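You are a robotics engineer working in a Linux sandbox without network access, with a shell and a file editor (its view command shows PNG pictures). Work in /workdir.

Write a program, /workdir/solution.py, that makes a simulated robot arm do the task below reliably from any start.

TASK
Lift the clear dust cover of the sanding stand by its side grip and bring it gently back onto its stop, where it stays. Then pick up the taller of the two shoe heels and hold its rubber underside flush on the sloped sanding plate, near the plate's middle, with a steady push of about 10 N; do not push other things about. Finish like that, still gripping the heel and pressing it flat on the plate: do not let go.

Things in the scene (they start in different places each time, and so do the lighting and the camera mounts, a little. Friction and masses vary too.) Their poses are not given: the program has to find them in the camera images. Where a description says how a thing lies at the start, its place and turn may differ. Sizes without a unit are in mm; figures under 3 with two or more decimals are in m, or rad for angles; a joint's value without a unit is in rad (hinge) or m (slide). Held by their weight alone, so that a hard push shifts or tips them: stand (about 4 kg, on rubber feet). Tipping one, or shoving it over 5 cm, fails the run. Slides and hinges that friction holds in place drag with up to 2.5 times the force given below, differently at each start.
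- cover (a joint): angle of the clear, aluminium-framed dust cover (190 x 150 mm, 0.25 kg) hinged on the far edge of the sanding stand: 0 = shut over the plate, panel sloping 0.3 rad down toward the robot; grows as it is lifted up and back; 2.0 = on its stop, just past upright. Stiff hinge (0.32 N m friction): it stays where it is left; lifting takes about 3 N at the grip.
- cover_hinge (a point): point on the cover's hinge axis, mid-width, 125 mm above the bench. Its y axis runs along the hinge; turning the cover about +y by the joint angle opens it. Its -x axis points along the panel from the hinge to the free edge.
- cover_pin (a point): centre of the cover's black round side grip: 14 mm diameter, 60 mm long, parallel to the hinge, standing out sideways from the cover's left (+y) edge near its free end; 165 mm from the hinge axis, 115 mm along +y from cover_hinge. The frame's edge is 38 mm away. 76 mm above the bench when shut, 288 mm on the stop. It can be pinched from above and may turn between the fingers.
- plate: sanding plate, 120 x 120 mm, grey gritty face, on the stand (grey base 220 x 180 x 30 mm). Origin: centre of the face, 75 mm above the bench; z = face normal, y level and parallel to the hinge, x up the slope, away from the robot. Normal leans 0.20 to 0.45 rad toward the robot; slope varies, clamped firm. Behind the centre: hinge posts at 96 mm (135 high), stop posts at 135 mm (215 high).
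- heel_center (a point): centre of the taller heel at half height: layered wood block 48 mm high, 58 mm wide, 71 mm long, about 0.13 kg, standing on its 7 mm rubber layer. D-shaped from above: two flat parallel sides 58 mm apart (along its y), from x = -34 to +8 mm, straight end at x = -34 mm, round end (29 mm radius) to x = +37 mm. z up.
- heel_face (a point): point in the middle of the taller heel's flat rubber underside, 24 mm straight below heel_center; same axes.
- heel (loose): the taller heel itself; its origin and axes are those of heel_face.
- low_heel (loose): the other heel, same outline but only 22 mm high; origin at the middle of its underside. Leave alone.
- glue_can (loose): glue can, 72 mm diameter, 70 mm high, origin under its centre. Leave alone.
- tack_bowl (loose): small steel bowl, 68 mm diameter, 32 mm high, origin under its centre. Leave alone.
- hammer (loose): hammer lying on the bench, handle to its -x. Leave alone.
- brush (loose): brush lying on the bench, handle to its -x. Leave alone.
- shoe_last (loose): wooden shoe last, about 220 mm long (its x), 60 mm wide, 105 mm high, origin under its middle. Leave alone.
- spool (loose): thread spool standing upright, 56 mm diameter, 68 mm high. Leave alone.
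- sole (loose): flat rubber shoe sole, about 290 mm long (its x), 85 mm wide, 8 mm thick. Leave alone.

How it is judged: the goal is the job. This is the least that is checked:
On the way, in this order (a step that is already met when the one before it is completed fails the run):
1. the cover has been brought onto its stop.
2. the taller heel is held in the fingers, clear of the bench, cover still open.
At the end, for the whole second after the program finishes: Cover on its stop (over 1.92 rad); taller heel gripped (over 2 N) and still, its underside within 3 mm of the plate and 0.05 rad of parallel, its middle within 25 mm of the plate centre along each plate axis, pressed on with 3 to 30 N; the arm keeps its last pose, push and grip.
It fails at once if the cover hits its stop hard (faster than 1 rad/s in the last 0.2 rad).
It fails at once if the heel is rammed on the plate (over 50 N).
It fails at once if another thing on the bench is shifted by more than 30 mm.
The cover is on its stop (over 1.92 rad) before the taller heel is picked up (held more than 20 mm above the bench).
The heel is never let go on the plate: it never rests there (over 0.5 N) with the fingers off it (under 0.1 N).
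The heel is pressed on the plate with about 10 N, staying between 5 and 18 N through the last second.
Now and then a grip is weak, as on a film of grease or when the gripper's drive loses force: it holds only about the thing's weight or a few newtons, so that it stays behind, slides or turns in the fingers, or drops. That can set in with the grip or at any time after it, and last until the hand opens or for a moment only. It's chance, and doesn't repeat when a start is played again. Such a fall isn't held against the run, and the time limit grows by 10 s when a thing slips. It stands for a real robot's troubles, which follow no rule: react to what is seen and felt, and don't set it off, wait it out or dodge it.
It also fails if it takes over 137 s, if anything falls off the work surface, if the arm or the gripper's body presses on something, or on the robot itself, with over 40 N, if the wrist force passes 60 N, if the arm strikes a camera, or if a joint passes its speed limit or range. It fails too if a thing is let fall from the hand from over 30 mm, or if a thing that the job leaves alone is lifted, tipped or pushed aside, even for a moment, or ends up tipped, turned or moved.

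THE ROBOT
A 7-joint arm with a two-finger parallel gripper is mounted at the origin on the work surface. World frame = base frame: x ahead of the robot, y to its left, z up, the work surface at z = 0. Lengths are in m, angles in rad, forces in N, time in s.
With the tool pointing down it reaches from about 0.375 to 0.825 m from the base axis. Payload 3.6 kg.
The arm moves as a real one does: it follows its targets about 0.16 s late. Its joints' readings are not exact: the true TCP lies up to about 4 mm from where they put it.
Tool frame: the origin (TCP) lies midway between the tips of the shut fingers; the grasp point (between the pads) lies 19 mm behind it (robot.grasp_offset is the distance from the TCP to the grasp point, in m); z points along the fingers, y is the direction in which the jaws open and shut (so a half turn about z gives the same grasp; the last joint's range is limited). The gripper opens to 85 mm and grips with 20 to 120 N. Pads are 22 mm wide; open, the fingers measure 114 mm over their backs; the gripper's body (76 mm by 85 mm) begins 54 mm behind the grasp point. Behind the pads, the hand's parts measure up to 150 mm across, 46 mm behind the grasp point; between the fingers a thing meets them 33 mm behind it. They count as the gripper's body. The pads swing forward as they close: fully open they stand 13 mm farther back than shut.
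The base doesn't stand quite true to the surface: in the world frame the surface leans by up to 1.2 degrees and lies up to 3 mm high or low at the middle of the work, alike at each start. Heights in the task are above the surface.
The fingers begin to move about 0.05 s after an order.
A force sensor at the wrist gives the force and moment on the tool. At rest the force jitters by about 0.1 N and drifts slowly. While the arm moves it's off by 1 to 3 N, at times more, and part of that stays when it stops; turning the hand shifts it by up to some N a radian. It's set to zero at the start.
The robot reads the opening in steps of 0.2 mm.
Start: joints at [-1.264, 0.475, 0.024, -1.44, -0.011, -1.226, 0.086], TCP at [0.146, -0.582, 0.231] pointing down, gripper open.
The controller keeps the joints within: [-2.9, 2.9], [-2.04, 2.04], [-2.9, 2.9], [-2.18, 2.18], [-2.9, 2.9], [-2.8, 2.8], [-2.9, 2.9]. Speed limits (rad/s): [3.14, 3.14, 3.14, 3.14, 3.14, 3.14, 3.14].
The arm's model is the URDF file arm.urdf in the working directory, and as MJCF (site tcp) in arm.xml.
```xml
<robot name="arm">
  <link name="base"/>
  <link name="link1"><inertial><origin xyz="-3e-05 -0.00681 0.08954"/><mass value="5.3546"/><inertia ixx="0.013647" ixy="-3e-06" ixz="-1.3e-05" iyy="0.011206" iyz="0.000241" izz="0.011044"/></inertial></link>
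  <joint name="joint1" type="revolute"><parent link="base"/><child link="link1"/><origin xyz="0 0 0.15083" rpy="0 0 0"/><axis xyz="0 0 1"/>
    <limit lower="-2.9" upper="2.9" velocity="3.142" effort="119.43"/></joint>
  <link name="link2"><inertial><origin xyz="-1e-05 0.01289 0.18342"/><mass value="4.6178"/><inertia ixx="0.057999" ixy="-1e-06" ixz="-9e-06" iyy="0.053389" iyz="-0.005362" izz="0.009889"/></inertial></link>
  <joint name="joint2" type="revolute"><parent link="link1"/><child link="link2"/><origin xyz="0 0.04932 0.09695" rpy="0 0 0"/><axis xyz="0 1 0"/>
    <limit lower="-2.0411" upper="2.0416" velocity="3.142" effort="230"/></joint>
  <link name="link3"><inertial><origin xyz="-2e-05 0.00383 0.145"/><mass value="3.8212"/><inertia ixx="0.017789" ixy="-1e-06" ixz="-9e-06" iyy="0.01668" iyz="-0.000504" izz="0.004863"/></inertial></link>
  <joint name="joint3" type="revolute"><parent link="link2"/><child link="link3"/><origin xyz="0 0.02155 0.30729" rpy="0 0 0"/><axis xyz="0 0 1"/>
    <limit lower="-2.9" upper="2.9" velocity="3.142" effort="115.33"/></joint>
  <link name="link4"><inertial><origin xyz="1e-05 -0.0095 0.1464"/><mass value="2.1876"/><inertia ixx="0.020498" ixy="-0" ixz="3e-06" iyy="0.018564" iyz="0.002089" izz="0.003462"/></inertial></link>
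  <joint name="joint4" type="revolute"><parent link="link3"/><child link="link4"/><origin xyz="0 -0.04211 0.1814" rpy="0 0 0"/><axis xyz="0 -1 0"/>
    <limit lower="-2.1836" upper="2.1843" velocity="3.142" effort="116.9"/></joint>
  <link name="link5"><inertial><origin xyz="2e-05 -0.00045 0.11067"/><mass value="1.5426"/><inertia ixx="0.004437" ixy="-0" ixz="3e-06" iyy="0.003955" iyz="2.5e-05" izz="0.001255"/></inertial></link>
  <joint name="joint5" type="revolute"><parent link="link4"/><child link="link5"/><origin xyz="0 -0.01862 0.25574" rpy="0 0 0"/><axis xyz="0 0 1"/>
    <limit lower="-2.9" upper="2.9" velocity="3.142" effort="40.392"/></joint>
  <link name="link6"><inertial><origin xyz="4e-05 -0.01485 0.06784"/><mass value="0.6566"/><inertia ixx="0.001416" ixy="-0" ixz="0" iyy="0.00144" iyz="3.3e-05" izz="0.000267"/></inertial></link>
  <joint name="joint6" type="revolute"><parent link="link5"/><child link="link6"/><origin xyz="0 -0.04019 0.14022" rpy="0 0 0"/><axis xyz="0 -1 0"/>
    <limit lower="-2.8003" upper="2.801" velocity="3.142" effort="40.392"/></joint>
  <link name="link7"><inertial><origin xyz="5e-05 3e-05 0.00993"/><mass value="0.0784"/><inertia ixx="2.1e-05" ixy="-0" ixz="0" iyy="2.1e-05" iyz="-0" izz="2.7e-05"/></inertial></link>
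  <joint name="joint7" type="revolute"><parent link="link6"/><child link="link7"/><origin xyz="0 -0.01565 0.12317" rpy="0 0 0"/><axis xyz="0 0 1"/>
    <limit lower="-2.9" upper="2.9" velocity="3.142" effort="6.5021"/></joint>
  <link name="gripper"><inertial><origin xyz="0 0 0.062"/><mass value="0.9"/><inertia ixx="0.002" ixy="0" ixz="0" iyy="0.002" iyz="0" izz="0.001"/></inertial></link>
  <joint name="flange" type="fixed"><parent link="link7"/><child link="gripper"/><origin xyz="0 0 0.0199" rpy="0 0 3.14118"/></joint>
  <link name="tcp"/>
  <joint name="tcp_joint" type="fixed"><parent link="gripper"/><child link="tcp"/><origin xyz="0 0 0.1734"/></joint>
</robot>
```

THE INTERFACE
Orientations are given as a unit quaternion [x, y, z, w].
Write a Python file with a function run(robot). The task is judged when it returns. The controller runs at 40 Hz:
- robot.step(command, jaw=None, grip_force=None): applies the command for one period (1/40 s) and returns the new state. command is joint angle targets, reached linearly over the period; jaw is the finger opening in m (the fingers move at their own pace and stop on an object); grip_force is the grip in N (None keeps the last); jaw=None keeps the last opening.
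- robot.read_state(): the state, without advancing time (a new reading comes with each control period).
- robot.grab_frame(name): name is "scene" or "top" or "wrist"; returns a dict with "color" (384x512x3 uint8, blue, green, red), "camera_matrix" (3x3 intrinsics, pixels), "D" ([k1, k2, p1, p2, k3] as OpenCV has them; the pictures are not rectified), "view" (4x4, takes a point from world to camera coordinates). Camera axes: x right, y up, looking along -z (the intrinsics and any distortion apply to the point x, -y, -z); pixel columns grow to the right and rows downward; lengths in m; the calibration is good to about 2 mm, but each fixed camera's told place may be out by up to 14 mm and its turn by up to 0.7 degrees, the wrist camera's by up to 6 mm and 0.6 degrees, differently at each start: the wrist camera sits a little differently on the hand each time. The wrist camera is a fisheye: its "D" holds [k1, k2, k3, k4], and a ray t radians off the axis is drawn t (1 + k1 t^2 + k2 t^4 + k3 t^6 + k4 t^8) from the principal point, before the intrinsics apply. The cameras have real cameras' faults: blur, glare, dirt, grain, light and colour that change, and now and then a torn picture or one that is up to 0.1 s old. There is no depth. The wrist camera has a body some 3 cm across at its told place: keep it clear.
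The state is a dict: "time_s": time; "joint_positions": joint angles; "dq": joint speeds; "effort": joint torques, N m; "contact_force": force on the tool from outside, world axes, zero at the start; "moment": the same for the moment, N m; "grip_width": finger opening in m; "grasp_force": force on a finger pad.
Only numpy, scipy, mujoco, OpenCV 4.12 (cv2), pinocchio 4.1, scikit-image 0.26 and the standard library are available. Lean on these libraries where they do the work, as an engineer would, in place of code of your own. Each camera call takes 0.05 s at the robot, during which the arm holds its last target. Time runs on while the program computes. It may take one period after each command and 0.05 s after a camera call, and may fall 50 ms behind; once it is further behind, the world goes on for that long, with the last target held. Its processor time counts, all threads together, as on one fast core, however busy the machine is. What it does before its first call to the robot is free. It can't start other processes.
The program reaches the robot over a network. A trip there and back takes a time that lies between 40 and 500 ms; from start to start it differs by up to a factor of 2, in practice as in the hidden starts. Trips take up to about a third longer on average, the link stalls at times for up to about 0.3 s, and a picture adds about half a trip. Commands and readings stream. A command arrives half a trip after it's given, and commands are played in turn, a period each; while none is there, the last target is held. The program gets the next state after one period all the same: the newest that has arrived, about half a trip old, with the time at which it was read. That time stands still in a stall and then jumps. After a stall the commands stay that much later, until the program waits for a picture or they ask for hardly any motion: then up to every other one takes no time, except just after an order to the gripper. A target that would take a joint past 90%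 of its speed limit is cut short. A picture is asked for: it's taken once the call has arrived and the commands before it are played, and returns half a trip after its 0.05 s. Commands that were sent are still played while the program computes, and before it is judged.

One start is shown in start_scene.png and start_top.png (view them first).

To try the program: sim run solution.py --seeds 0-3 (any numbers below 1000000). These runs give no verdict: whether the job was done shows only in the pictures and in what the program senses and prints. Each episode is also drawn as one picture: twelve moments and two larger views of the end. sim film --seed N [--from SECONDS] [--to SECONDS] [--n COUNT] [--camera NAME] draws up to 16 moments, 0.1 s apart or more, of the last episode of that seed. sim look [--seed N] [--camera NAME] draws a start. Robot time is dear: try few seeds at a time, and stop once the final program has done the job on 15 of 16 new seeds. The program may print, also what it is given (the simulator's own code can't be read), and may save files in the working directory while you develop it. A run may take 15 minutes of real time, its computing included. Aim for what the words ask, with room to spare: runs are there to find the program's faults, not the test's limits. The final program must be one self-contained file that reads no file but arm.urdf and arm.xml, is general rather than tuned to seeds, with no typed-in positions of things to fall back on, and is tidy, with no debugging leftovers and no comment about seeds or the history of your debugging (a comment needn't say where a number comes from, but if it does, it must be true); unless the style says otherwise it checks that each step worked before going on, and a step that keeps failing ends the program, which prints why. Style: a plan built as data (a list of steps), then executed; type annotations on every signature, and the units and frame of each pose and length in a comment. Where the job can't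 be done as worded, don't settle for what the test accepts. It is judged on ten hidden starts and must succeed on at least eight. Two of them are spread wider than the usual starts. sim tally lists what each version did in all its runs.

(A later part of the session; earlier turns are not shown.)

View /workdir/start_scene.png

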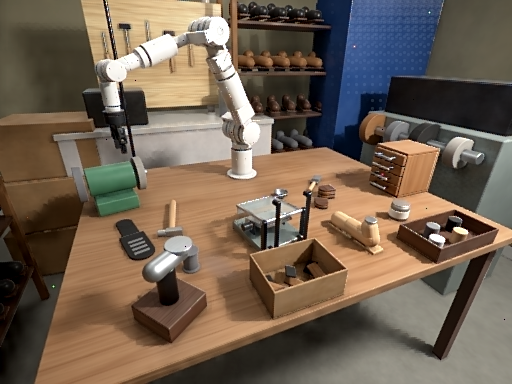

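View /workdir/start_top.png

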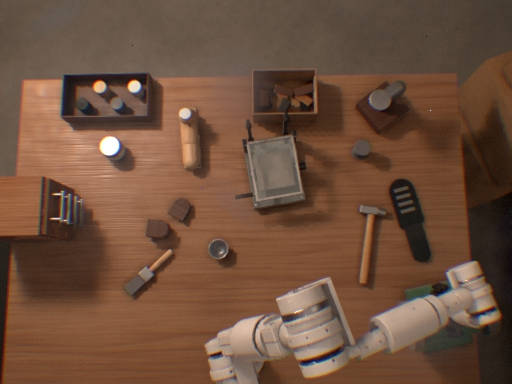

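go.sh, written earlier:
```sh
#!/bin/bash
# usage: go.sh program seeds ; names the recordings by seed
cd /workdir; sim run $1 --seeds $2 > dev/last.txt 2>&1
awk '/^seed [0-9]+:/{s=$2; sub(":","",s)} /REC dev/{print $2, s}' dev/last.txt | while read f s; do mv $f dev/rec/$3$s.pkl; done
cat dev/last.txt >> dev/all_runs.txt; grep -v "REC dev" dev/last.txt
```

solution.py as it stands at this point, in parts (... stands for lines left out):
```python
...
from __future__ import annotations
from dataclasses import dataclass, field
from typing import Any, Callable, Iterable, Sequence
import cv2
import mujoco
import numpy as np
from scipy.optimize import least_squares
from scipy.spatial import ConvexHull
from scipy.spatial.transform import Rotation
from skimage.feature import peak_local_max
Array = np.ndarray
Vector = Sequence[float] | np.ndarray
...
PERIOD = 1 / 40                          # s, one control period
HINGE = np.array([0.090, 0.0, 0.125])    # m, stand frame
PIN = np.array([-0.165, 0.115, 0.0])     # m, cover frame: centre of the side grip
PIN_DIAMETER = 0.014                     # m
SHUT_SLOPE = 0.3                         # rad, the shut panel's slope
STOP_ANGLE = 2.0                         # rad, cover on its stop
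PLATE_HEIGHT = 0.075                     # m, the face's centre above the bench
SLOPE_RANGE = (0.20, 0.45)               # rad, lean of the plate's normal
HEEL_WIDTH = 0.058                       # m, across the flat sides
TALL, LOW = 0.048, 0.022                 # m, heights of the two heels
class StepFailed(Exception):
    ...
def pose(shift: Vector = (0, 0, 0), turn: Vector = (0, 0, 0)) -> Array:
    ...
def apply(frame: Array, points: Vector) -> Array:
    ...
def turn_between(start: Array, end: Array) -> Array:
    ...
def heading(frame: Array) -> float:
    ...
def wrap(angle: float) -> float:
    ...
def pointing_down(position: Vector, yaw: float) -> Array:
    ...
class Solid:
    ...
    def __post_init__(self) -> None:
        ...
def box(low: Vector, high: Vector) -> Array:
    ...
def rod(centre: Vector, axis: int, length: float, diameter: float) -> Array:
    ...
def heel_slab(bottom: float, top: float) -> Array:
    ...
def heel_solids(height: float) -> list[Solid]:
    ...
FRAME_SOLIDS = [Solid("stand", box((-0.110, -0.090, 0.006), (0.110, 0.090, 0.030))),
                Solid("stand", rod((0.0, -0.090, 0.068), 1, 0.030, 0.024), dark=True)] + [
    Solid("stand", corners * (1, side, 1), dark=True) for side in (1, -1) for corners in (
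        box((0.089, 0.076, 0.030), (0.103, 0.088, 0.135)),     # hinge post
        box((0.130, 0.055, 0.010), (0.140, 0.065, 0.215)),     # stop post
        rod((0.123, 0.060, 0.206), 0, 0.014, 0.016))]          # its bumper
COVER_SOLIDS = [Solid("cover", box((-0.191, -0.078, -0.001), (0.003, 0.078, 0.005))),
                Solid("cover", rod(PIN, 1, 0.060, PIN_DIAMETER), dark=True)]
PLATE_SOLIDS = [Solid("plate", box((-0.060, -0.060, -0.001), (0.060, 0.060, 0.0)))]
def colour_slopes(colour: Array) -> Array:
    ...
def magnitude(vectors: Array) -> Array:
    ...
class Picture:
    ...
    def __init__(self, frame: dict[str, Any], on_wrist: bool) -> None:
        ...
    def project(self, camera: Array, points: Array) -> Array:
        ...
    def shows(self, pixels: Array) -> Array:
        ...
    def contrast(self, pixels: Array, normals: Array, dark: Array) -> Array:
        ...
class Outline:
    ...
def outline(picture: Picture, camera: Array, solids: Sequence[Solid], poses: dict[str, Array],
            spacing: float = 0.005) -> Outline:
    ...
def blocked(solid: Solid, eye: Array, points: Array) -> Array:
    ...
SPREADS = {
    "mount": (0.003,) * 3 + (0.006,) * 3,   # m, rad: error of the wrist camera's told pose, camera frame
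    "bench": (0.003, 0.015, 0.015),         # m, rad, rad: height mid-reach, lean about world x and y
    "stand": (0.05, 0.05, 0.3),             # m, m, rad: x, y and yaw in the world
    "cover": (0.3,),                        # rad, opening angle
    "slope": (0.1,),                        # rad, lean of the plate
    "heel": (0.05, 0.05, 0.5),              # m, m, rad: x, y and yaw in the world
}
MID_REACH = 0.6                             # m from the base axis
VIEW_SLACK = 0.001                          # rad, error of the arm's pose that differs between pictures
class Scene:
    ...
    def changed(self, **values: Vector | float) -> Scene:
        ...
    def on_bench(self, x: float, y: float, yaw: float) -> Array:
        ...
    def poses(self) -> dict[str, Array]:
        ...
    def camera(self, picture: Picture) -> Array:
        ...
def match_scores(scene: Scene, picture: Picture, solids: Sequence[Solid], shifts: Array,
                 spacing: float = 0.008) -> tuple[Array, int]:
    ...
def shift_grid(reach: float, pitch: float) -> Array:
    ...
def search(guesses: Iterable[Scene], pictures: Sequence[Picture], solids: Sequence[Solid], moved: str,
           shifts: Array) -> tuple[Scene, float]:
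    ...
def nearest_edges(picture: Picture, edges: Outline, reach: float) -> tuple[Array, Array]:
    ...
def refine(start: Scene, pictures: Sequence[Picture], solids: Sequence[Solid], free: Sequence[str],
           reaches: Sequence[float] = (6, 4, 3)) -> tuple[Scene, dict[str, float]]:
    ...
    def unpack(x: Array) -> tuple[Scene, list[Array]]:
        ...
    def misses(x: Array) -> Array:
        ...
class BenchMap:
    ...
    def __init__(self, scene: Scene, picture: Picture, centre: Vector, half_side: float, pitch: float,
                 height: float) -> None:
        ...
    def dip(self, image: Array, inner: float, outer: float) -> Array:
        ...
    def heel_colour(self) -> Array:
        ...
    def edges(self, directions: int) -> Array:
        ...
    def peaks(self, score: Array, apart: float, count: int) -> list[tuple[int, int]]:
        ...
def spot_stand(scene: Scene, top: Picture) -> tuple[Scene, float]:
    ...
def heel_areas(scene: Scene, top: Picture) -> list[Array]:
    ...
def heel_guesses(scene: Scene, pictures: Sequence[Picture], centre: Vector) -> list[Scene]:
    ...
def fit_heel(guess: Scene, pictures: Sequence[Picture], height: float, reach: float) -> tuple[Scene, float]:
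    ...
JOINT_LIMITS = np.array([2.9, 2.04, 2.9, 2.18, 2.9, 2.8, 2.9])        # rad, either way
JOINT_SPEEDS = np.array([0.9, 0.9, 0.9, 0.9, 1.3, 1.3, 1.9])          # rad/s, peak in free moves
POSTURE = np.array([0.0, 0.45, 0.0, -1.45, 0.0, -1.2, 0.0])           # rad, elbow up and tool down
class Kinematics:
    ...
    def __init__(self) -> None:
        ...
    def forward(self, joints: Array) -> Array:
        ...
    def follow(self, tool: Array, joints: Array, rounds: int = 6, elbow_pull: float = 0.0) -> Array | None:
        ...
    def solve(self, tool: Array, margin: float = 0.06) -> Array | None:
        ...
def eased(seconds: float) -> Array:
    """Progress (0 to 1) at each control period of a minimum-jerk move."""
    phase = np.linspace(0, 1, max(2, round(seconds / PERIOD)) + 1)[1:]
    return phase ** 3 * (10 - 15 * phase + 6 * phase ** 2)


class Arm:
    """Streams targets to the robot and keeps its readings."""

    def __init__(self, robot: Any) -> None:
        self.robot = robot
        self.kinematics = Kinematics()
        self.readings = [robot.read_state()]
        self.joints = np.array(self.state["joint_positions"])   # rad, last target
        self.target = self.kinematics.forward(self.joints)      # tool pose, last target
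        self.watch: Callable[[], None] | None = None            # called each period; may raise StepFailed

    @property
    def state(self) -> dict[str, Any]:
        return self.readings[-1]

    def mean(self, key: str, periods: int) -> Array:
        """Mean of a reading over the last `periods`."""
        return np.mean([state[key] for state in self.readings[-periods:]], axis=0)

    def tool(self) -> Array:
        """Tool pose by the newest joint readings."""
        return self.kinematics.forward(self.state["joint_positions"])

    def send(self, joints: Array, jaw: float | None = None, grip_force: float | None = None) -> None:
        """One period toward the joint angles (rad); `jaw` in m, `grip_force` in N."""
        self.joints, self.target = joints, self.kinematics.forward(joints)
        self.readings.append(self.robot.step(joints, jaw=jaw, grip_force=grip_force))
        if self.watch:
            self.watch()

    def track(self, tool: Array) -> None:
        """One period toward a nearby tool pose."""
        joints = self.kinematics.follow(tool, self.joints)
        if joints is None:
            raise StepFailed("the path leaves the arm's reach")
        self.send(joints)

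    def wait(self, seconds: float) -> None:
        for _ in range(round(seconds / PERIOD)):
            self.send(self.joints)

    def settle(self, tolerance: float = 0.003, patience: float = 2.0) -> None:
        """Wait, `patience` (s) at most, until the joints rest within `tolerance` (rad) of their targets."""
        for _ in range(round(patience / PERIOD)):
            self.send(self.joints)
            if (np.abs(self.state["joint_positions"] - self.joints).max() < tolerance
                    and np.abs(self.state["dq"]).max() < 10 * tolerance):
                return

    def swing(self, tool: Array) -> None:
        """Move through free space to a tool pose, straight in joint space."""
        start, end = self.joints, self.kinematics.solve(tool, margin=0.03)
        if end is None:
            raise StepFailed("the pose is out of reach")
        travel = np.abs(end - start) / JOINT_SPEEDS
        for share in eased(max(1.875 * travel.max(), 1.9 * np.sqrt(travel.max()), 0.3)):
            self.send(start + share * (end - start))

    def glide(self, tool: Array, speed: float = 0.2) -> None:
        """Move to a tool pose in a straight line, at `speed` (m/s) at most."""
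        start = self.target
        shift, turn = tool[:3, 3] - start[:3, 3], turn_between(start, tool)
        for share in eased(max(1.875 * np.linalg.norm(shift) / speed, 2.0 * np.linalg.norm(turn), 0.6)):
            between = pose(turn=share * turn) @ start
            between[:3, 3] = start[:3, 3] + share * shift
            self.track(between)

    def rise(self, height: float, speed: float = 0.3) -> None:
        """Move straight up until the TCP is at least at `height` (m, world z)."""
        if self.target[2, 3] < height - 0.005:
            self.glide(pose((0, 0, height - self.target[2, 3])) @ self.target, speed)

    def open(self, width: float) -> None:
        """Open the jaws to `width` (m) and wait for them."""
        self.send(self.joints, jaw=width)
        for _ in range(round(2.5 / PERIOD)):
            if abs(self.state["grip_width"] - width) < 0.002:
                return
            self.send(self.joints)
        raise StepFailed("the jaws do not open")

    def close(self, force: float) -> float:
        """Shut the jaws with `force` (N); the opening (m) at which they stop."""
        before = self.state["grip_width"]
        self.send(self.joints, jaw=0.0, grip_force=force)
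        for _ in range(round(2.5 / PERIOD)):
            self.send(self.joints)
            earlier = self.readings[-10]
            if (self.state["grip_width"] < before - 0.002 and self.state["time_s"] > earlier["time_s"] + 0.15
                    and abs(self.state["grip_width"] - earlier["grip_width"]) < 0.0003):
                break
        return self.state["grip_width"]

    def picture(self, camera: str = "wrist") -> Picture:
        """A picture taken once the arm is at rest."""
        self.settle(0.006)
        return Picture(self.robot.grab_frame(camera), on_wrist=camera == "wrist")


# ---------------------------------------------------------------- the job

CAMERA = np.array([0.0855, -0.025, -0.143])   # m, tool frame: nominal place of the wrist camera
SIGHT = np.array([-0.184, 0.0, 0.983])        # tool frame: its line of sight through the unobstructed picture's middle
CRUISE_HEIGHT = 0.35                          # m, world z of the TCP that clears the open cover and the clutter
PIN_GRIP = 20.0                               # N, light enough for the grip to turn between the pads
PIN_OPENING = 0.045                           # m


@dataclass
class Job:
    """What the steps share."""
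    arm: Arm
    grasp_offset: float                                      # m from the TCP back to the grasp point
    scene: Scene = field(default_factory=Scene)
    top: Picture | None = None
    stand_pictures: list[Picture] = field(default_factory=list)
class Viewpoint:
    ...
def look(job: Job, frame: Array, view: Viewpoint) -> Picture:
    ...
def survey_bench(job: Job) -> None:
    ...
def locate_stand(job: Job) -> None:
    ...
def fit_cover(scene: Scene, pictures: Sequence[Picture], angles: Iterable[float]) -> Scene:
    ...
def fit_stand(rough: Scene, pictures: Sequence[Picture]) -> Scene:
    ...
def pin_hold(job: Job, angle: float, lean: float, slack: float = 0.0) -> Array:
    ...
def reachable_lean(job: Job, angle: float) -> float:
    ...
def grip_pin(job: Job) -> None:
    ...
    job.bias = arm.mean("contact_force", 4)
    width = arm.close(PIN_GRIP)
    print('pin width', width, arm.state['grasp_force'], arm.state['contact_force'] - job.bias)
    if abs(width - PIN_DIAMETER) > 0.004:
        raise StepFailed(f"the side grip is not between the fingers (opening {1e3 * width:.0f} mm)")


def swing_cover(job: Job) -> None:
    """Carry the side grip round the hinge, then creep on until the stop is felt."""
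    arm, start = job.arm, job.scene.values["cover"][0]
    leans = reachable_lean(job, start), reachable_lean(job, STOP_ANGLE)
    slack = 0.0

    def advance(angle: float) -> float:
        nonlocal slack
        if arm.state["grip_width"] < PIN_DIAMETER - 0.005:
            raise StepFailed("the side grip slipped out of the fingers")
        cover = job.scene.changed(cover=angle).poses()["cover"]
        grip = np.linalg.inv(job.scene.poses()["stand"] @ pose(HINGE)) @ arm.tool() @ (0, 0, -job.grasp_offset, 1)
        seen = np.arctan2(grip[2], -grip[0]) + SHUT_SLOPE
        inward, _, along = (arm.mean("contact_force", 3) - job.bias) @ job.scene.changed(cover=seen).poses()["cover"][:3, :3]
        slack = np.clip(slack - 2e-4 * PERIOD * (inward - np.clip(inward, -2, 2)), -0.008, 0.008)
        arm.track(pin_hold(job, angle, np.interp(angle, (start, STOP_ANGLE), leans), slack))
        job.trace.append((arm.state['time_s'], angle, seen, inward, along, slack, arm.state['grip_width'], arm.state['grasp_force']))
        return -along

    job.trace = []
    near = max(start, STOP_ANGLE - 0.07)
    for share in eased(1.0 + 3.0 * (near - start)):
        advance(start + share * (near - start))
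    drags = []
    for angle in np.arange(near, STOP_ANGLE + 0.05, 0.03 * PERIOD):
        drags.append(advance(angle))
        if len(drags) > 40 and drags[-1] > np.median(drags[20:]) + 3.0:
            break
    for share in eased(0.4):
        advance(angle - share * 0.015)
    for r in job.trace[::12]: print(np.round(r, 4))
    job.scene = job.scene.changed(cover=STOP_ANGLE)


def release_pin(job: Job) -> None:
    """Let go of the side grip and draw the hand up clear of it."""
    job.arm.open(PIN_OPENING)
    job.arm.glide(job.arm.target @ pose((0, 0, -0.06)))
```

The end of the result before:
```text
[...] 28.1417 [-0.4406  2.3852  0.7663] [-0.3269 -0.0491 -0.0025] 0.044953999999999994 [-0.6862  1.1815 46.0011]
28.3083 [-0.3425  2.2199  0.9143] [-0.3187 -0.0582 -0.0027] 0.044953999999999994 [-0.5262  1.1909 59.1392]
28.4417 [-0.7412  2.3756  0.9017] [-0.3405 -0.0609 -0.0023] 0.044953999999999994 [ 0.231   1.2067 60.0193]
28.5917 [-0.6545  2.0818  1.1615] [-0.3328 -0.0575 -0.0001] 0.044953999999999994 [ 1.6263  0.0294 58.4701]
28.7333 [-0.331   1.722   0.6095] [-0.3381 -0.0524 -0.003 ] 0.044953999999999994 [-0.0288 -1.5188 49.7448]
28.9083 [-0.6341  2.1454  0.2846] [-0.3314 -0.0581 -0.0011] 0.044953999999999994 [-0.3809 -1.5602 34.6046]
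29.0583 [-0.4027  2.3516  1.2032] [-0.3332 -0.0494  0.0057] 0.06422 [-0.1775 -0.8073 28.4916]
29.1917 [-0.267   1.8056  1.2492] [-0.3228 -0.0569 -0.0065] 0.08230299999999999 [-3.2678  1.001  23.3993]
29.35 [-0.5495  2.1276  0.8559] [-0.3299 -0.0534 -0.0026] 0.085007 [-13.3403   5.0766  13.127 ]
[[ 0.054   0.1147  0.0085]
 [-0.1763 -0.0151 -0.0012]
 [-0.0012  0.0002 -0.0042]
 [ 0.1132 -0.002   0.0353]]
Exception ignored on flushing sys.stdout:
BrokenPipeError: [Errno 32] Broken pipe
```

```bash
cd /workdir && python3 - <<'E'
s=open('/workdir/src/e_job.py').read()
a=s.index("def swing_cover"); b=s.index("def release_pin")
s=s[:a]+'''def swing_cover(job: Job) -> None:
    """Carry the side grip round the hinge, then creep on until the stop is felt."""
    arm, start = job.arm, job.scene.values["cover"][0]
    leans = reachable_lean(job, start), reachable_lean(job, STOP_ANGLE)
    to_hinge = np.linalg.inv(job.scene.poses()["stand"] @ pose(HINGE))
    give = 0.0   # m away from the hinge, yielded to the radial force

    def advance(angle: float) -> tuple[float, float]:
        """One period toward `angle` (rad); the angle (rad) that the hand has reached and the drag (N) there."""
        nonlocal give
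        if arm.state["grip_width"] < PIN_DIAMETER - 0.005:
            raise StepFailed("the side grip slipped out of the fingers")
        grip = apply(to_hinge @ arm.tool(), (0, 0, -job.grasp_offset))
        reached = np.arctan2(grip[2], -grip[0]) + SHUT_SLOPE
        cover = job.scene.changed(cover=reached).poses()["cover"]
        inward, _, along = (arm.mean("contact_force", 4) - job.idle_force) @ cover[:3, :3]
        give = np.clip(give - 2e-4 * PERIOD * (inward - np.clip(inward, -3, 3)), -0.005, 0.005)
        # The turning grip rolls toward the fingertips, which near upright means a wider arc for the hand.
        rolled = 0.0055 * (np.clip(angle, 0.8, 1.8) - np.clip(start, 0.8, 1.8))
        arm.track(pin_hold(job, angle, np.interp(angle, (start, STOP_ANGLE), leans), give + rolled))
        job.trace.append((arm.state['time_s'], angle, reached, inward, along, give, arm.state['grip_width'], arm.state['grasp_force']))
        return reached, -along

    job.trace = []
    angle = max(start, STOP_ANGLE - 0.03)
    for share in eased(1.5 + 2.8 * (angle - start)):
        advance(start + share * (angle - start))
    drags = []
    for _ in range(round(7 / PERIOD)):
        reached, drag = advance(angle)
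        if reached > STOP_ANGLE - 0.08 or len(drags) < 8:
            drags.append(drag)
        if len(drags) > 12 and drag > np.median(drags) + 2.5 or reached > STOP_ANGLE + 0.04:
            break
        angle = max(angle, min(angle + 0.04 * PERIOD, reached + 0.016))
    for share in eased(0.3):
        advance(angle + share * (reached - 0.003 - angle))
    for r in job.trace[::14]: print(np.round(r, 4))
    job.scene = job.scene.changed(cover=STOP_ANGLE)


'''+s[b:]
s=s.replace("job.bias","job.idle_force")
s+='''def inspect_stand(job: Job) -> None:
    """Check that the cover is on its stop, and measure the plate's slope."""
    job.arm.send(job.arm.joints, jaw=HEEL_OPENING)
    job.arm.rise(CRUISE_HEIGHT)
    x, y, yaw = job.scene.values["stand"]
    centre = pose((x, y, 0.1), (0, 0, yaw))
    pictures = [look(job, centre, Viewpoint(0.3, -0.45, 0.44)),
                look(job, centre @ pose((-0.01, 0, 0.03)), Viewpoint(np.pi / 2 + 0.3, 0.55, 0.45))]
    scene = fit_cover(job.scene, pictures, np.arange(0, STOP_ANGLE + 0.01, 0.025))
    scene, _ = refine(scene, pictures, FRAME_SOLIDS + COVER_SOLIDS, ("stand", "cover"), (6, 4))
    solids = FRAME_SOLIDS + COVER_SOLIDS + PLATE_SOLIDS
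    scene, _ = search([scene.changed(slope=slope) for slope in np.linspace(*SLOPE_RANGE, 11)], pictures, solids,
                      "stand", shift_grid(0, 1))
    job.scene, support = refine(scene, pictures, solids, ("stand", "cover", "slope"), (4, 3))
    print(job.scene.values, support)
    job.arm.rise(CRUISE_HEIGHT)


HEEL_OPENING = 0.072                          # m
HEEL_GRIP = 70.0                              # N
HEEL_GRASP = np.array([-0.006, 0.0, 0.035])   # m, heel frame: where the grasp point goes


def find_heel(job: Job) -> None:
    """Survey the likely areas from two sides and pick out the taller heel."""
    for area in heel_areas(job.scene, job.top):
        centre = pose((*area, 0.03), (0, 0, np.arctan2(area[1], area[0]) / 2))
        pictures = [look(job, centre, Viewpoint(0, -0.55, 0.5)), look(job, centre, Viewpoint(0, 0.1, 0.48))]
        rated = []
        for guess in heel_guesses(job.scene, pictures, area):
            scene, tall = fit_heel(guess, pictures, TALL, 0.008)
            _, low = fit_heel(guess, pictures, LOW, 0.024)
            print(scene.values['heel'], tall, low)
            rated.append((2 * tall - low, scene))
        job.scene = max(rated, key=lambda entry: entry[0])[1]
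        job.heel_pictures = pictures
        return


def heel_hold(job: Job, flipped: bool, pitch: float) -> Array:
    """Tool pose in the heel frame that grips the flat sides, the hand leaning by `pitch` (rad) toward its camera."""
    return (pose(HEEL_GRASP, (0, 0, np.pi * flipped)) @ pose(turn=(0, pitch, 0)) @ pointing_down((0, 0, 0), 0)
            @ pose((0, 0, job.grasp_offset)))


def grip_heel(job: Job) -> None:
    arm = job.arm
    heel = job.scene.poses()["heel"]
    flipped = abs(wrap(heading(heel) - 0.1)) > np.pi / 2
    job.hold, job.flipped = heel_hold(job, flipped, 0.0), flipped
    picture = look(job, heel @ pose((0, 0, 0.04)), Viewpoint(np.pi * flipped, 0.12, 0.29))
    scene, tall = fit_heel(job.scene, job.heel_pictures + [picture], TALL, 0.006)
    _, low = fit_heel(job.scene, job.heel_pictures + [picture], LOW, 0.024)
    job.scene, support = refine(scene, [picture], heel_solids(TALL), ["heel"], (4, 2.5))
    print(scene.values['heel'], tall, low, job.scene.values['heel'], support)
    grasp = job.scene.poses()["heel"] @ job.hold
    arm.glide(grasp @ pose((0, 0, -0.05)))
    arm.glide(grasp, 0.07)
    arm.settle()
    before = arm.mean("contact_force", 4)
    width = arm.close(HEEL_GRIP)
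    print('heel width', width, arm.state['grasp_force'], arm.state['contact_force'] - before)
    arm.rise(0.14, 0.15)
    arm.picture()


def carry_heel(job: Job) -> None:
    arm = job.arm
    poses = job.scene.poses()
    job.seat = poses["plate"] @ pose(turn=(0, 0, np.pi * job.flipped))
    press = job.seat @ job.hold
    via = poses["stand"] @ pointing_down((-0.04, 0.2, 0.15), 0)
    arm.glide(via, 0.25)
    arm.glide(press @ pose((0, 0, -0.07)), 0.25)
    arm.glide(press @ pose((0, 0, -0.008)), 0.1)
    arm.picture()


'''
s=s.replace("    stand_pictures: list","    idle_force: Array = field(default_factory=lambda: np.zeros(3))   # N, world: the sensor's reading with no contact\n    stand_pictures: list")
open('/workdir/src/e_job.py','w').write(s)
E
cat > dev/x2.py <<'E'
def run(robot):
    job=Job(Arm(robot),robot.grasp_offset); arm=job.arm
    for f in (survey_bench,locate_stand,grip_pin,swing_cover,release_pin,inspect_stand,find_heel,grip_heel,carry_heel):
        f(job); print(f.__name__,arm.state['time_s'])
    arm.wait(.5); F0=arm.mean('contact_force',10); M0=arm.mean('moment',10); print('ZERO',len(arm.readings))
    _pk.dump((job.seat,job.hold,len(arm.readings)),open('dev/rec/seat_%d.pkl'%round(1000*job.seat[0,3]),'wb'))
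    inv=np.linalg.inv(job.seat); hi=np.linalg.inv(job.hold); h=.008
    def sense():
        T=arm.tool(); H=inv@T@hi; R=job.seat[:3,:3]
        F=(arm.mean('contact_force',2)-F0); M=arm.mean('moment',2)-M0
        M=M+np.cross(apply(T,(0,0,-.193))-(T@hi)[:3,3],F)
        return H,R.T@F,R.T@M
    def go(h,a,b,i,dx=0,dy=0):
        arm.track(job.seat@pose((dx,dy,h),(a,b,0))@job.hold); H,F,M=sense()
        if i%10==0: print('%.2f cmd %.2f %.3f %.3f | meas %.2f %.3f %.3f'%(arm.state['time_s'],h*1e3,a,b,H[2,3]*1e3,*turn_between(np.eye(4),H)[:2]),F.round(1),'cop',(np.array([-M[1],M[0]])/max(F[2],1)*1e3).round(0),arm.state['grip_width'])
        return H,F,M
    H,F,M=sense()
    for i in range(600):
        h=min(h,max(h-.005*PERIOD,H[2,3]-.002)); H,F,M=go(h,0,0,i)
        if F[2]>3: break
    t=np.arange(0,26,PERIOD)
    B=np.interp(t,[0,4,6.5,11.5,14,26],[0,0,.05,-.05,0,0]); A=np.interp(t,[0,14,15.5,18.5,20,26],[0,0,.03,-.03,0,0])
    for i in range(len(t)):
        want=H[2,3]+np.clip((F[2]-10)/15e3,-.001,.003); h+=np.clip(.2*(want-h),-2e-4,2e-4)
        H,F,M=go(h,A[i],B[i],i,np.interp(t[i],[21,22,23],[0,.0006,0]),np.interp(t[i],[23,24,25],[0,.0006,0]))
        if F[2]>35: print('ABORT'); arm.glide(arm.target@pose((0,0,-.01))); break
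E
cat src/*.py > solution.py; cat solution.py dev/x2.py dev/rec.py > dev/prog.py; dev/go.sh dev/prog.py 1 b | sed 's/np.float..//g'
```

```text
seed 1: ran (89.51 s, 3.03 s of it while the program computed)
  peaks (forces smoothed over 0.04 s; joint_speed as a share of its limit): {'wrist_N': 28.23, 'joint_speed': 0.6}
  printed:
    survey_bench 0.0
    {'mount': array([ 0.0054, -0.0054, -0.0008, -0.0031, -0.0002,  0.0026]), 'bench': array([-0.0025, -0.0078, -0.0033]), 'stand': array([ 0.5909, -0.0341,  0.1691]), 'cover': array([0.1418]), 'slope': array([0.]), 'heel': array([0., 0., 0.])} {'cover': 0.5761822202347334, 'stand': 0.548081473610613}
    locate_stand 10.8917
    pin width 0.013182 22.017475962638855 [-2.0379  0.2795  0.9299]
    grip_pin 17.0833
    [17.1     0.1418  0.1411 -1.7597  1.1389  0.      0.0132 22.0183]
    [17.4667  0.1448  0.1411 -1.7102  1.1471  0.      0.0132 22.0175]
    [17.8083  0.162   0.1411 -1.7152  1.1421  0.      0.0132 22.0171]
    [18.1667  0.2021  0.1411 -1.7227  1.2484  0.      0.0132 22.0176]
    [18.5167  0.27    0.148   0.4534 -5.6341  0.      0.0132 21.4896]
    [18.8583  0.3672  0.1979  0.4653 -7.5118  0.      0.0132 21.2887]
    [19.2167  0.492   0.2668 -0.928  -7.1974  0.      0.0132 21.0664]
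    [19.5667  0.6406  0.3633 -4.8398 -7.2771  0.      0.0132 20.833 ]
    [19.9167  0.8072  0.4852 -5.6108 -7.2755  0.0002  0.0132 20.6135]
    [20.2583  0.9848  0.6269 -6.9342 -7.0397  0.0005  0.013  20.4104]
    [20.6083  1.1655  0.7955 -6.8256 -6.7753  0.0007  0.013  20.2971]
    [20.9667  1.3414  0.9846 -6.4471 -7.5366  0.001   0.013  19.9272]
    [21.3167  1.5047  1.1702 -2.1762 -6.6488  0.001   0.013  19.5334]
    [21.6667  1.6486  1.3433 -5.2353 -6.5434  0.0011  0.013  19.5076]
    [22.0167  1.7678  1.4979 -7.7103 -6.463   0.0014  0.013  19.5735]
    [22.3667  1.8587  1.6479 -8.6457 -5.7715  0.0017  0.013  19.4707]
    [22.6917  1.9205  1.7573 -7.9586 -5.8047  0.0021  0.013  19.566 ]
    [23.0667  1.9552  1.8537 -7.6186 -5.4499  0.0024  0.013  19.5703]
    [23.4167  1.9684  1.9148 -5.7727 -5.4584  0.0027  0.013  19.9533]
    [23.7667  1.97    1.9476 -5.5748 -5.2585  0.0029  0.013  19.6275]
    [24.125   1.9766  1.9611 -4.168  -4.9408  0.003   0.013  19.6698]
    [24.4667  1.9797  1.9637 -5.1562 -5.1608  0.0032  0.013  19.6496]
    [24.8083  1.9849  1.97   -4.9167 -4.9797  0.0033  0.013  19.6013]
    [25.1667  1.9884  1.9724 -4.5341 -5.0892  0.0034  0.013  19.5619]
    [25.4833  1.9943  1.9783 -5.4878 -5.1498  0.0036  0.013  19.6328]
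    [25.8667  1.9981  1.9822 -4.7437 -4.7467  0.0037  0.013  19.7789]
    [26.2167  2.0038  1.9883 -5.3799 -5.035   0.0038  0.013  19.8611]
    [26.5667  2.0081  1.9921 -4.5804 -4.6976  0.004   0.013  19.8515]
    [26.9167  2.0086  1.9935 -5.318  -8.281   0.0041  0.013  20.0301]
    swing_cover 27.1583
    release_pin 28.5417
    {'mount': array([ 0.0054, -0.0054, -0.0008, -0.0031, -0.0002,  0.0026]), 'bench': array([-0.0025, -0.0078, -0.0033]), 'stand': array([ 0.5893, -0.0311,  0.16  ]), 'cover': array([1.9816]), 'slope': array([0.2309]), 'heel': array([0., 0., 0.])} {'plate': 0.5319994487014155, 'cover': 0.43449358109864167, 'stand': 0.6356288256946979}
    inspect_stand 34.9167
    [(array([0.5087, 0.3488]), (0.77), (0.59)), (array([0.5337, 0.2538]), (0.7), (0.22)), (array([0.6663, 0.2313]), (0.57), (0.0)), (array([0.6038, 0.2363]), (0.57), (0.51))]
    [0.5087 0.3488 0.2191] 0.5930614174681146 0.6525759423051234
    [ 0.5354  0.2519 -2.4032] 0.5789179853981922 0.4942189629452884
    [0.6751 0.2326 2.8142] 0.27301272096691515 0.3361639771401512
    [ 0.5987  0.2367 -3.2049] 0.2753761669241077 0.31839554778967766
    find_heel 42.5417
    [ 0.5372  0.2527 -2.396 ] 0.5579858860445365 0.466134808202807 [ 0.5373  0.2529 -2.3922] {'heel': 0.5143343896631438}
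    heel width 0.056953 77.86911249160767 [-0.7082  1.0972 10.9372]
    grip_heel 53.225
    carry_heel 58.4167
    ZERO 1922
    59.77 cmd 7.88 0.000 0.000 | meas 7.99 0.000 -0.000 [-0.   0.1  0. ] cop [  4. -14.] 0.056953
    60.03 cmd 6.62 0.000 0.000 | meas 8.01 0.000 0.000 [0.1 0.1 0.1] cop [-20. -12.] 0.056953
    60.27 cmd 5.99 0.000 0.000 | meas 7.99 0.000 -0.000 [ 0.1  0.  -0. ] cop [-20.  -3.] 0.056953
    60.52 cmd 5.59 0.000 0.000 | meas 7.45 -0.000 0.000 [0.3 0.3 0.1] cop [-60. -67.] 0.056953
    60.78 cmd 4.37 0.000 0.000 | meas 6.15 -0.000 -0.000 [0.2 0.  0. ] cop [-39.  -6.] 0.056953
    61.02 cmd 3.96 0.000 0.000 | meas 5.96 -0.000 -0.000 [0.2 0.  0.1] cop [-36.  -5.] 0.056953
    61.27 cmd 3.26 0.000 0.000 | meas 5.15 -0.000 0.000 [0.1 0.1 0. ] cop [-20. -12.] 0.056953
    61.50 cmd 2.30 0.000 0.000 | meas 4.24 0.000 0.000 [0.5 0.1 0.7] cop [-86. -40.] 0.056953
    61.67 cmd 2.39 0.000 0.000 | meas 4.18 0.000 0.000 [ 0.7 -0.3  3.3] cop [-49.  -3.] 0.056953
    61.94 cmd 3.78 0.000 0.000 | meas 3.98 0.000 0.000 [ 3.1 -1.7 13.1] cop [-33.   1.] 0.056953
    62.21 cmd 4.34 0.000 0.000 | meas 3.83 -0.000 0.000 [ 5.2 -2.9 20.2] cop [-31.  -0.] 0.056953
    62.43 cmd 4.51 0.000 0.000 | meas 3.81 -0.000 0.000 [ 5.4 -3.  20.5] cop [-31.   1.] 0.056953
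    62.70 cmd 4.53 0.000 0.000 | meas 3.82 -0.000 0.000 [ 5.3 -2.9 20.4] cop [-31.   0.] 0.056953
    62.96 cmd 4.49 0.000 0.000 | meas 3.85 -0.000 0.000 [ 4.2 -2.4 19.3] cop [-32.  -0.] 0.056953
    63.20 cmd 4.45 0.000 0.000 | meas 3.83 -0.000 -0.000 [ 3.8 -2.3 19.1] cop [-30.   0.] 0.056953
    63.46 cmd 4.44 0.000 0.000 | meas 3.84 -0.000 0.000 [ 3.8 -2.3 19.1] cop [-30.  -0.] 0.056953
    63.70 cmd 4.44 0.000 0.000 | meas 3.84 -0.000 0.000 [ 3.8 -2.3 19.2] cop [-30.  -0.] 0.056953
    63.95 cmd 4.45 0.000 0.000 | meas 3.85 -0.000 0.000 [ 3.9 -2.4 19.1] cop [-31.   0.] 0.056953
    64.20 cmd 4.44 0.000 0.000 | meas 3.85 -0.000 0.000 [ 3.9 -2.3 19.1] cop [-32.  -1.] 0.056953
    64.45 cmd 4.45 0.000 0.000 | meas 3.84 -0.000 0.000 [ 3.8 -2.3 19.1] cop [-31.   0.] 0.056953
    64.70 cmd 4.44 0.000 0.000 | meas 3.83 -0.000 -0.000 [ 4.  -2.3 19.1] cop [-32.  -0.] 0.056953
    64.96 cmd 4.44 0.000 0.000 | meas 3.83 -0.000 -0.000 [ 3.8 -2.3 19.1] cop [-30.  -0.] 0.056953
    65.20 cmd 4.44 0.000 0.000 | meas 3.85 -0.000 0.000 [ 3.9 -2.5 19.3] cop [-32.   2.] 0.056953
    65.45 cmd 4.44 0.000 0.000 | meas 3.85 -0.000 0.000 [ 3.9 -2.4 19. ] cop [-31.   1.] 0.056953
    65.69 cmd 4.44 0.000 0.000 | meas 3.85 -0.000 0.000 [ 3.8 -2.4 19. ] cop [-31.   1.] 0.056953
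    65.95 cmd 4.44 0.000 0.005 | meas 3.84 -0.000 -0.000 [ 3.8 -2.3 19.2] cop [-31.  -0.] 0.056953
    66.17 cmd 4.44 0.000 0.010 | meas 3.84 -0.000 0.000 [ 3.8 -2.3 19.1] cop [-31.   0.] 0.056953
    66.45 cmd 4.44 0.000 0.015 | meas 3.79 -0.000 0.000 [ 2.9 -2.4 19.8] cop [-32.   1.] 0.056953
    66.70 cmd 4.55 0.000 0.020 | meas 3.61 0.000 0.004 [ 3.4 -2.7 23.1] cop [-31.  -1.] 0.056953
    66.95 cmd 4.37 0.000 0.025 | meas 3.48 0.000 0.009 [ 3.1 -2.3 21.9] cop [-31.  -2.] 0.056953
    67.17 cmd 4.17 0.000 0.030 | meas 3.36 0.000 0.014 [ 2.7 -2.2 20.5] cop [-31.  -0.] 0.056953
    67.45 cmd 3.94 0.000 0.035 | meas 3.22 0.000 0.019 [ 2.4 -1.8 19.2] cop [-31.  -3.] 0.056953
    67.71 cmd 3.77 0.000 0.040 | meas 3.05 0.000 0.024 [ 2.4 -1.9 19.6] cop [-30.  -3.] 0.056953
    67.96 cmd 3.65 0.000 0.045 | meas 2.89 0.000 0.029 [ 2.6 -2.1 20.3] cop [-29.  -2.] 0.056953
    68.18 cmd 3.53 0.000 0.050 | meas 2.76 0.000 0.034 [ 2.5 -2.3 20.8] cop [-26.  -1.] 0.056953
    68.45 cmd 3.40 0.000 0.045 | meas 2.60 0.000 0.039 [ 2.6 -2.3 20.8] cop [-25.  -1.] 0.056953
    68.70 cmd 3.27 0.000 0.040 | meas 2.49 0.000 0.044 [ 2.6 -2.1 20.9] cop [-24.  -4.] 0.056953
    68.95 cmd 3.20 0.000 0.035 | meas 2.44 0.000 0.047 [ 2.6 -2.2 21.3] cop [-21.  -4.] 0.056953
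    69.20 cmd 3.07 0.000 0.030 | meas 2.50 -0.000 0.046 [-0.8 -1.2 15.9] cop [-24.   2.] 0.056953
    69.43 cmd 2.63 0.000 0.025 | meas 2.73 -0.001 0.042 [-0.6  0.2  8. ] cop [-34.   3.] 0.056953
    69.70 cmd 2.75 0.000 0.020 | meas 2.86 -0.001 0.036 [-0.6 -0.2  9.6] cop [-32.   8.] 0.056953
    69.96 cmd 2.98 0.000 0.015 | meas 2.93 -0.001 0.031 [ 0.5 -1.  14. ] cop [-30.   8.] 0.056953
    70.20 cmd 3.38 0.000 0.010 | meas 3.02 -0.001 0.026 [ 1.5 -1.4 17.4] cop [-30.   6.] 0.056953
    70.45 cmd 3.58 0.000 0.005 | meas 3.18 -0.001 0.021 [ 1.4 -1.4 17.1] cop [-29.   6.] 0.056953
    70.70 cmd 3.69 0.000 0.000 | meas 3.36 -0.001 0.016 [ 0.9 -1.  15.2] cop [-31.   5.] 0.056953
    70.96 cmd 3.75 0.000 -0.005 | meas 3.55 -0.001 0.011 [ 0.3 -0.8 13.8] cop [-30.   5.] 0.056953
    71.20 cmd 3.88 0.000 -0.010 | meas 3.70 -0.001 0.006 [ 0.3 -0.7 13.8] cop [-30.   4.] 0.056953
    71.44 cmd 4.05 0.000 -0.015 | meas 3.83 -0.001 0.001 [ 0.5 -0.9 14.5] cop [-30.   5.] 0.056953
    71.70 cmd 4.22 0.000 -0.020 | meas 3.97 -0.002 -0.004 [ 0.3 -0.9 15.2] cop [-26.   4.] 0.056953
    71.95 cmd 4.41 0.000 -0.025 | meas 4.14 -0.001 -0.009 [ 0.4 -1.1 15.5] cop [-27.   6.] 0.056953
    72.18 cmd 4.56 0.000 -0.030 | meas 4.29 -0.002 -0.014 [ 0.4 -1.1 15.4] cop [-28.   6.] 0.056953
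    72.45 cmd 4.72 0.000 -0.035 | meas 4.46 -0.002 -0.019 [ 0.5 -1.  15.1] cop [-30.   6.] 0.056953
    72.69 cmd 4.85 0.000 -0.040 | meas 4.58 -0.002 -0.023 [ 0.1 -0.8 14.9] cop [-28.   4.] 0.056953
    72.93 cmd 5.01 0.000 -0.045 | meas 4.74 -0.002 -0.028 [ 0.2 -1.  15.2] cop [-29.   6.] 0.056953
    73.19 cmd 5.17 0.000 -0.050 | meas 4.89 -0.002 -0.033 [ 0.4 -0.9 15.2] cop [-32.   4.] 0.056953
    73.46 cmd 5.33 0.000 -0.045 | meas 5.06 -0.002 -0.039 [ 0.2 -1.  15.3] cop [-30.   5.] 0.056953
    73.70 cmd 5.48 0.000 -0.040 | meas 5.22 -0.002 -0.044 [ 0.2 -1.  15. ] cop [-32.   5.] 0.056953
    73.96 cmd 5.60 0.000 -0.035 | meas 5.32 -0.002 -0.047 [ 0.2 -0.9 14.7] cop [-32.   6.] 0.056953
    74.20 cmd 5.68 0.000 -0.030 | meas 5.25 -0.002 -0.046 [ 3.9 -2.3 18.3] cop [-32.   4.] 0.056953
    74.45 cmd 6.10 0.000 -0.025 | meas 4.92 -0.001 -0.043 [ 5.4 -3.2 28.7] cop [-31.   2.] 0.056953
    74.70 cmd 6.03 0.000 -0.020 | meas 4.83 -0.001 -0.038 [ 4.9 -2.8 26.3] cop [-32.   1.] 0.056953
    74.95 cmd 5.78 0.000 -0.015 | meas 4.73 -0.000 -0.033 [ 4.  -2.7 23.4] cop [-31.   2.] 0.056953
    75.21 cmd 5.42 0.000 -0.010 | meas 4.64 -0.000 -0.027 [ 2.6 -1.8 18.9] cop [-30.  -0.] 0.056953
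    75.45 cmd 5.16 0.000 -0.005 | meas 4.52 0.000 -0.023 [ 2.4 -2.2 18.4] cop [-31.  -0.] 0.056953
    75.69 cmd 5.03 0.000 0.000 | meas 4.35 0.000 -0.018 [ 2.6 -2.4 19.5] cop [-29.   1.] 0.056953
    75.95 cmd 4.93 0.005 0.000 | meas 4.15 0.000 -0.013 [ 3.  -2.6 21.1] cop [-28.   0.] 0.056953
    76.18 cmd 4.83 0.010 0.000 | meas 3.99 0.000 -0.008 [ 3.5 -2.6 21.6] cop [-30.  -0.] 0.056953
    76.44 cmd 4.69 0.015 0.000 | meas 3.83 0.001 -0.004 [ 3.9 -2.8 22.6] cop [-30.  -2.] 0.056953
    76.70 cmd 4.69 0.020 0.000 | meas 3.85 0.004 -0.002 [ 3.9 -1.8 21.3] cop [-29.  -9.] 0.056953
    76.96 cmd 4.46 0.025 0.000 | meas 4.04 0.009 -0.002 [ 2.9 -0.7 14.7] cop [-27. -22.] 0.056953
    77.20 cmd 4.29 0.030 0.000 | meas 4.25 0.013 -0.001 [2.4 0.  9.4] cop [-29. -27.] 0.056953
    77.45 cmd 4.17 0.025 0.000 | meas 4.51 0.019 0.000 [ 1.2 -0.1  4.5] cop [-34. -21.] 0.056953
    77.68 cmd 4.31 0.020 0.000 | meas 4.57 0.025 0.000 [2.  0.3 7.5] cop [-30. -28.] 0.056953
    77.94 cmd 4.50 0.015 0.000 | meas 4.61 0.029 0.000 [2.7 0.4 9.1] cop [-33. -30.] 0.056953
    78.21 cmd 4.57 0.010 0.000 | meas 4.39 0.027 0.000 [ 3.1 -1.  13.6] cop [-31. -28.] 0.056953
    78.45 cmd 4.79 0.005 0.000 | meas 4.01 0.022 0.000 [ 2.  -1.8 23.6] cop [-31. -25.] 0.056953
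    78.71 cmd 5.03 0.000 0.000 | meas 3.81 0.017 -0.000 [ 1.  -2.  27.8] cop [-29. -24.] 0.056953
    78.95 cmd 4.93 -0.005 0.000 | meas 3.76 0.013 -0.000 [ 0.5 -1.9 26.4] cop [-30. -21.] 0.056953
    79.20 cmd 4.73 -0.010 0.000 | meas 3.72 0.008 -0.000 [-0.4 -1.6 23.5] cop [-29. -18.] 0.056953
    79.43 cmd 4.57 -0.015 0.000 | meas 3.70 0.003 -0.000 [-0.8 -1.8 22.3] cop [-29.  -7.] 0.056953
    79.69 cmd 4.56 -0.020 0.000 | meas 3.66 -0.002 -0.000 [-0.4 -2.3 23.8] cop [-28.   7.] 0.056953
    79.93 cmd 4.66 -0.025 0.000 | meas 3.68 -0.007 -0.001 [ 0.6 -2.7 25.8] cop [-30.  18.] 0.056953
    80.17 cmd 4.83 -0.030 0.000 | meas 3.72 -0.012 -0.000 [ 1.2 -3.  27.4] cop [-29.  22.] 0.056953
    80.45 cmd 4.96 -0.025 0.000 | meas 3.81 -0.017 -0.001 [ 1.4 -2.9 28.2] cop [-29.  22.] 0.056953
    80.70 cmd 5.06 -0.020 0.000 | meas 3.92 -0.022 -0.001 [ 1.5 -2.9 27.9] cop [-30.  24.] 0.056953
    80.95 cmd 5.14 -0.015 0.000 | meas 3.97 -0.025 -0.001 [ 1.2 -3.  27.4] cop [-29.  26.] 0.056953
    81.20 cmd 5.03 -0.010 0.000 | meas 4.10 -0.023 -0.001 [ 0.1 -1.3 21.7] cop [-30.  23.] 0.056953
    81.45 cmd 4.61 -0.005 0.000 | meas 4.31 -0.019 -0.001 [ 0.6 -0.1 10.7] cop [-29.  25.] 0.056953
    81.68 cmd 4.17 0.000 0.000 | meas 4.47 -0.015 -0.000 [0.1 0.5 3.2] cop [-34.  40.] 0.056953
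    81.94 cmd 3.95 0.000 0.000 | meas 4.58 -0.010 -0.001 [ 0.1 -0.4  0.2] cop [-30.  89.] 0.056953
    82.21 cmd 4.16 0.000 0.000 | meas 4.90 -0.004 0.001 [-0.  -0.   0.3] cop [ 4. 13.] 0.056953
    82.46 cmd 3.86 0.000 0.000 | meas 4.24 -0.001 0.000 [ 0.3 -0.4  1.2] cop [-35.  33.] 0.056953
    82.70 cmd 3.73 0.000 0.000 | meas 4.19 -0.000 0.000 [ 0.8 -0.6  3. ] cop [-47.   3.] 0.056953
    82.94 cmd 3.72 0.000 0.000 | meas 4.19 0.000 0.000 [ 0.6 -0.6  2.8] cop [-39.   5.] 0.056953
    83.18 cmd 3.80 0.000 0.000 | meas 4.09 0.000 0.000 [ 1.5 -1.3  7.2] cop [-32.   1.] 0.056953
    83.44 cmd 3.91 0.000 0.000 | meas 4.09 0.000 0.000 [ 1.7 -1.4  7.7] cop [-33.   1.] 0.056953
    83.67 cmd 3.95 0.000 0.000 | meas 4.02 0.000 0.000 [ 1.5 -1.8  9.1] cop [-34.   2.] 0.056953
    83.96 cmd 3.98 0.000 0.000 | meas 4.00 0.000 0.000 [ 1.1 -1.9  9.8] cop [-33.   2.] 0.056953
    84.18 cmd 4.00 0.000 0.000 | meas 3.98 0.000 0.001 [ 0.8 -1.9 10.5] cop [-30.   3.] 0.056953
    84.46 cmd 4.02 0.000 0.000 | meas 3.98 0.000 0.001 [ 0.8 -1.8 10.9] cop [-32.   0.] 0.056953
    84.69 cmd 4.02 0.000 0.000 | meas 3.97 0.000 0.001 [ 0.8 -1.9 10.9] cop [-32.   2.] 0.056953
    84.96 cmd 4.03 0.000 0.000 | meas 3.96 0.000 0.001 [ 0.8 -1.8 10.9] cop [-32.   1.] 0.056953
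    85.19 cmd 4.02 0.000 0.000 | meas 3.96 0.000 0.001 [ 0.8 -1.9 10.8] cop [-32.   3.] 0.056953
    85.42 cmd 4.03 0.000 0.000 | meas 3.97 0.000 0.001 [ 0.8 -1.9 10.9] cop [-32.   3.] 0.056953
    85.68 cmd 4.03 0.000 0.000 | meas 3.97 0.000 0.001 [ 0.7 -1.9 11. ] cop [-30.   3.] 0.056953
    85.92 cmd 4.03 0.000 0.000 | meas 3.97 0.000 0.001 [ 0.7 -1.9 10.9] cop [-31.   2.] 0.056953
    86.19 cmd 4.03 0.000 0.000 | meas 3.97 0.000 0.001 [ 0.8 -1.9 10.8] cop [-31.   2.] 0.056953
    86.44 cmd 4.02 0.000 0.000 | meas 3.95 0.000 0.001 [ 0.9 -1.9 10.9] cop [-33.   3.] 0.056953
    86.69 cmd 4.02 0.000 0.000 | meas 3.98 0.000 0.001 [ 0.8 -1.9 11. ] cop [-33.   3.] 0.056953
    86.95 cmd 4.02 0.000 0.000 | meas 3.96 0.000 0.001 [ 0.8 -1.9 10.8] cop [-32.   4.] 0.056953
    87.20 cmd 4.02 0.000 0.000 | meas 3.96 0.000 0.001 [ 0.9 -1.8 10.9] cop [-33.   1.] 0.056953
    87.45 cmd 4.02 0.000 0.000 | meas 3.97 0.000 0.001 [ 0.9 -1.9 10.9] cop [-34.   2.] 0.056953
seed 1 drawn, picture: /workdir/pics/film_6_1.png
1 run
```

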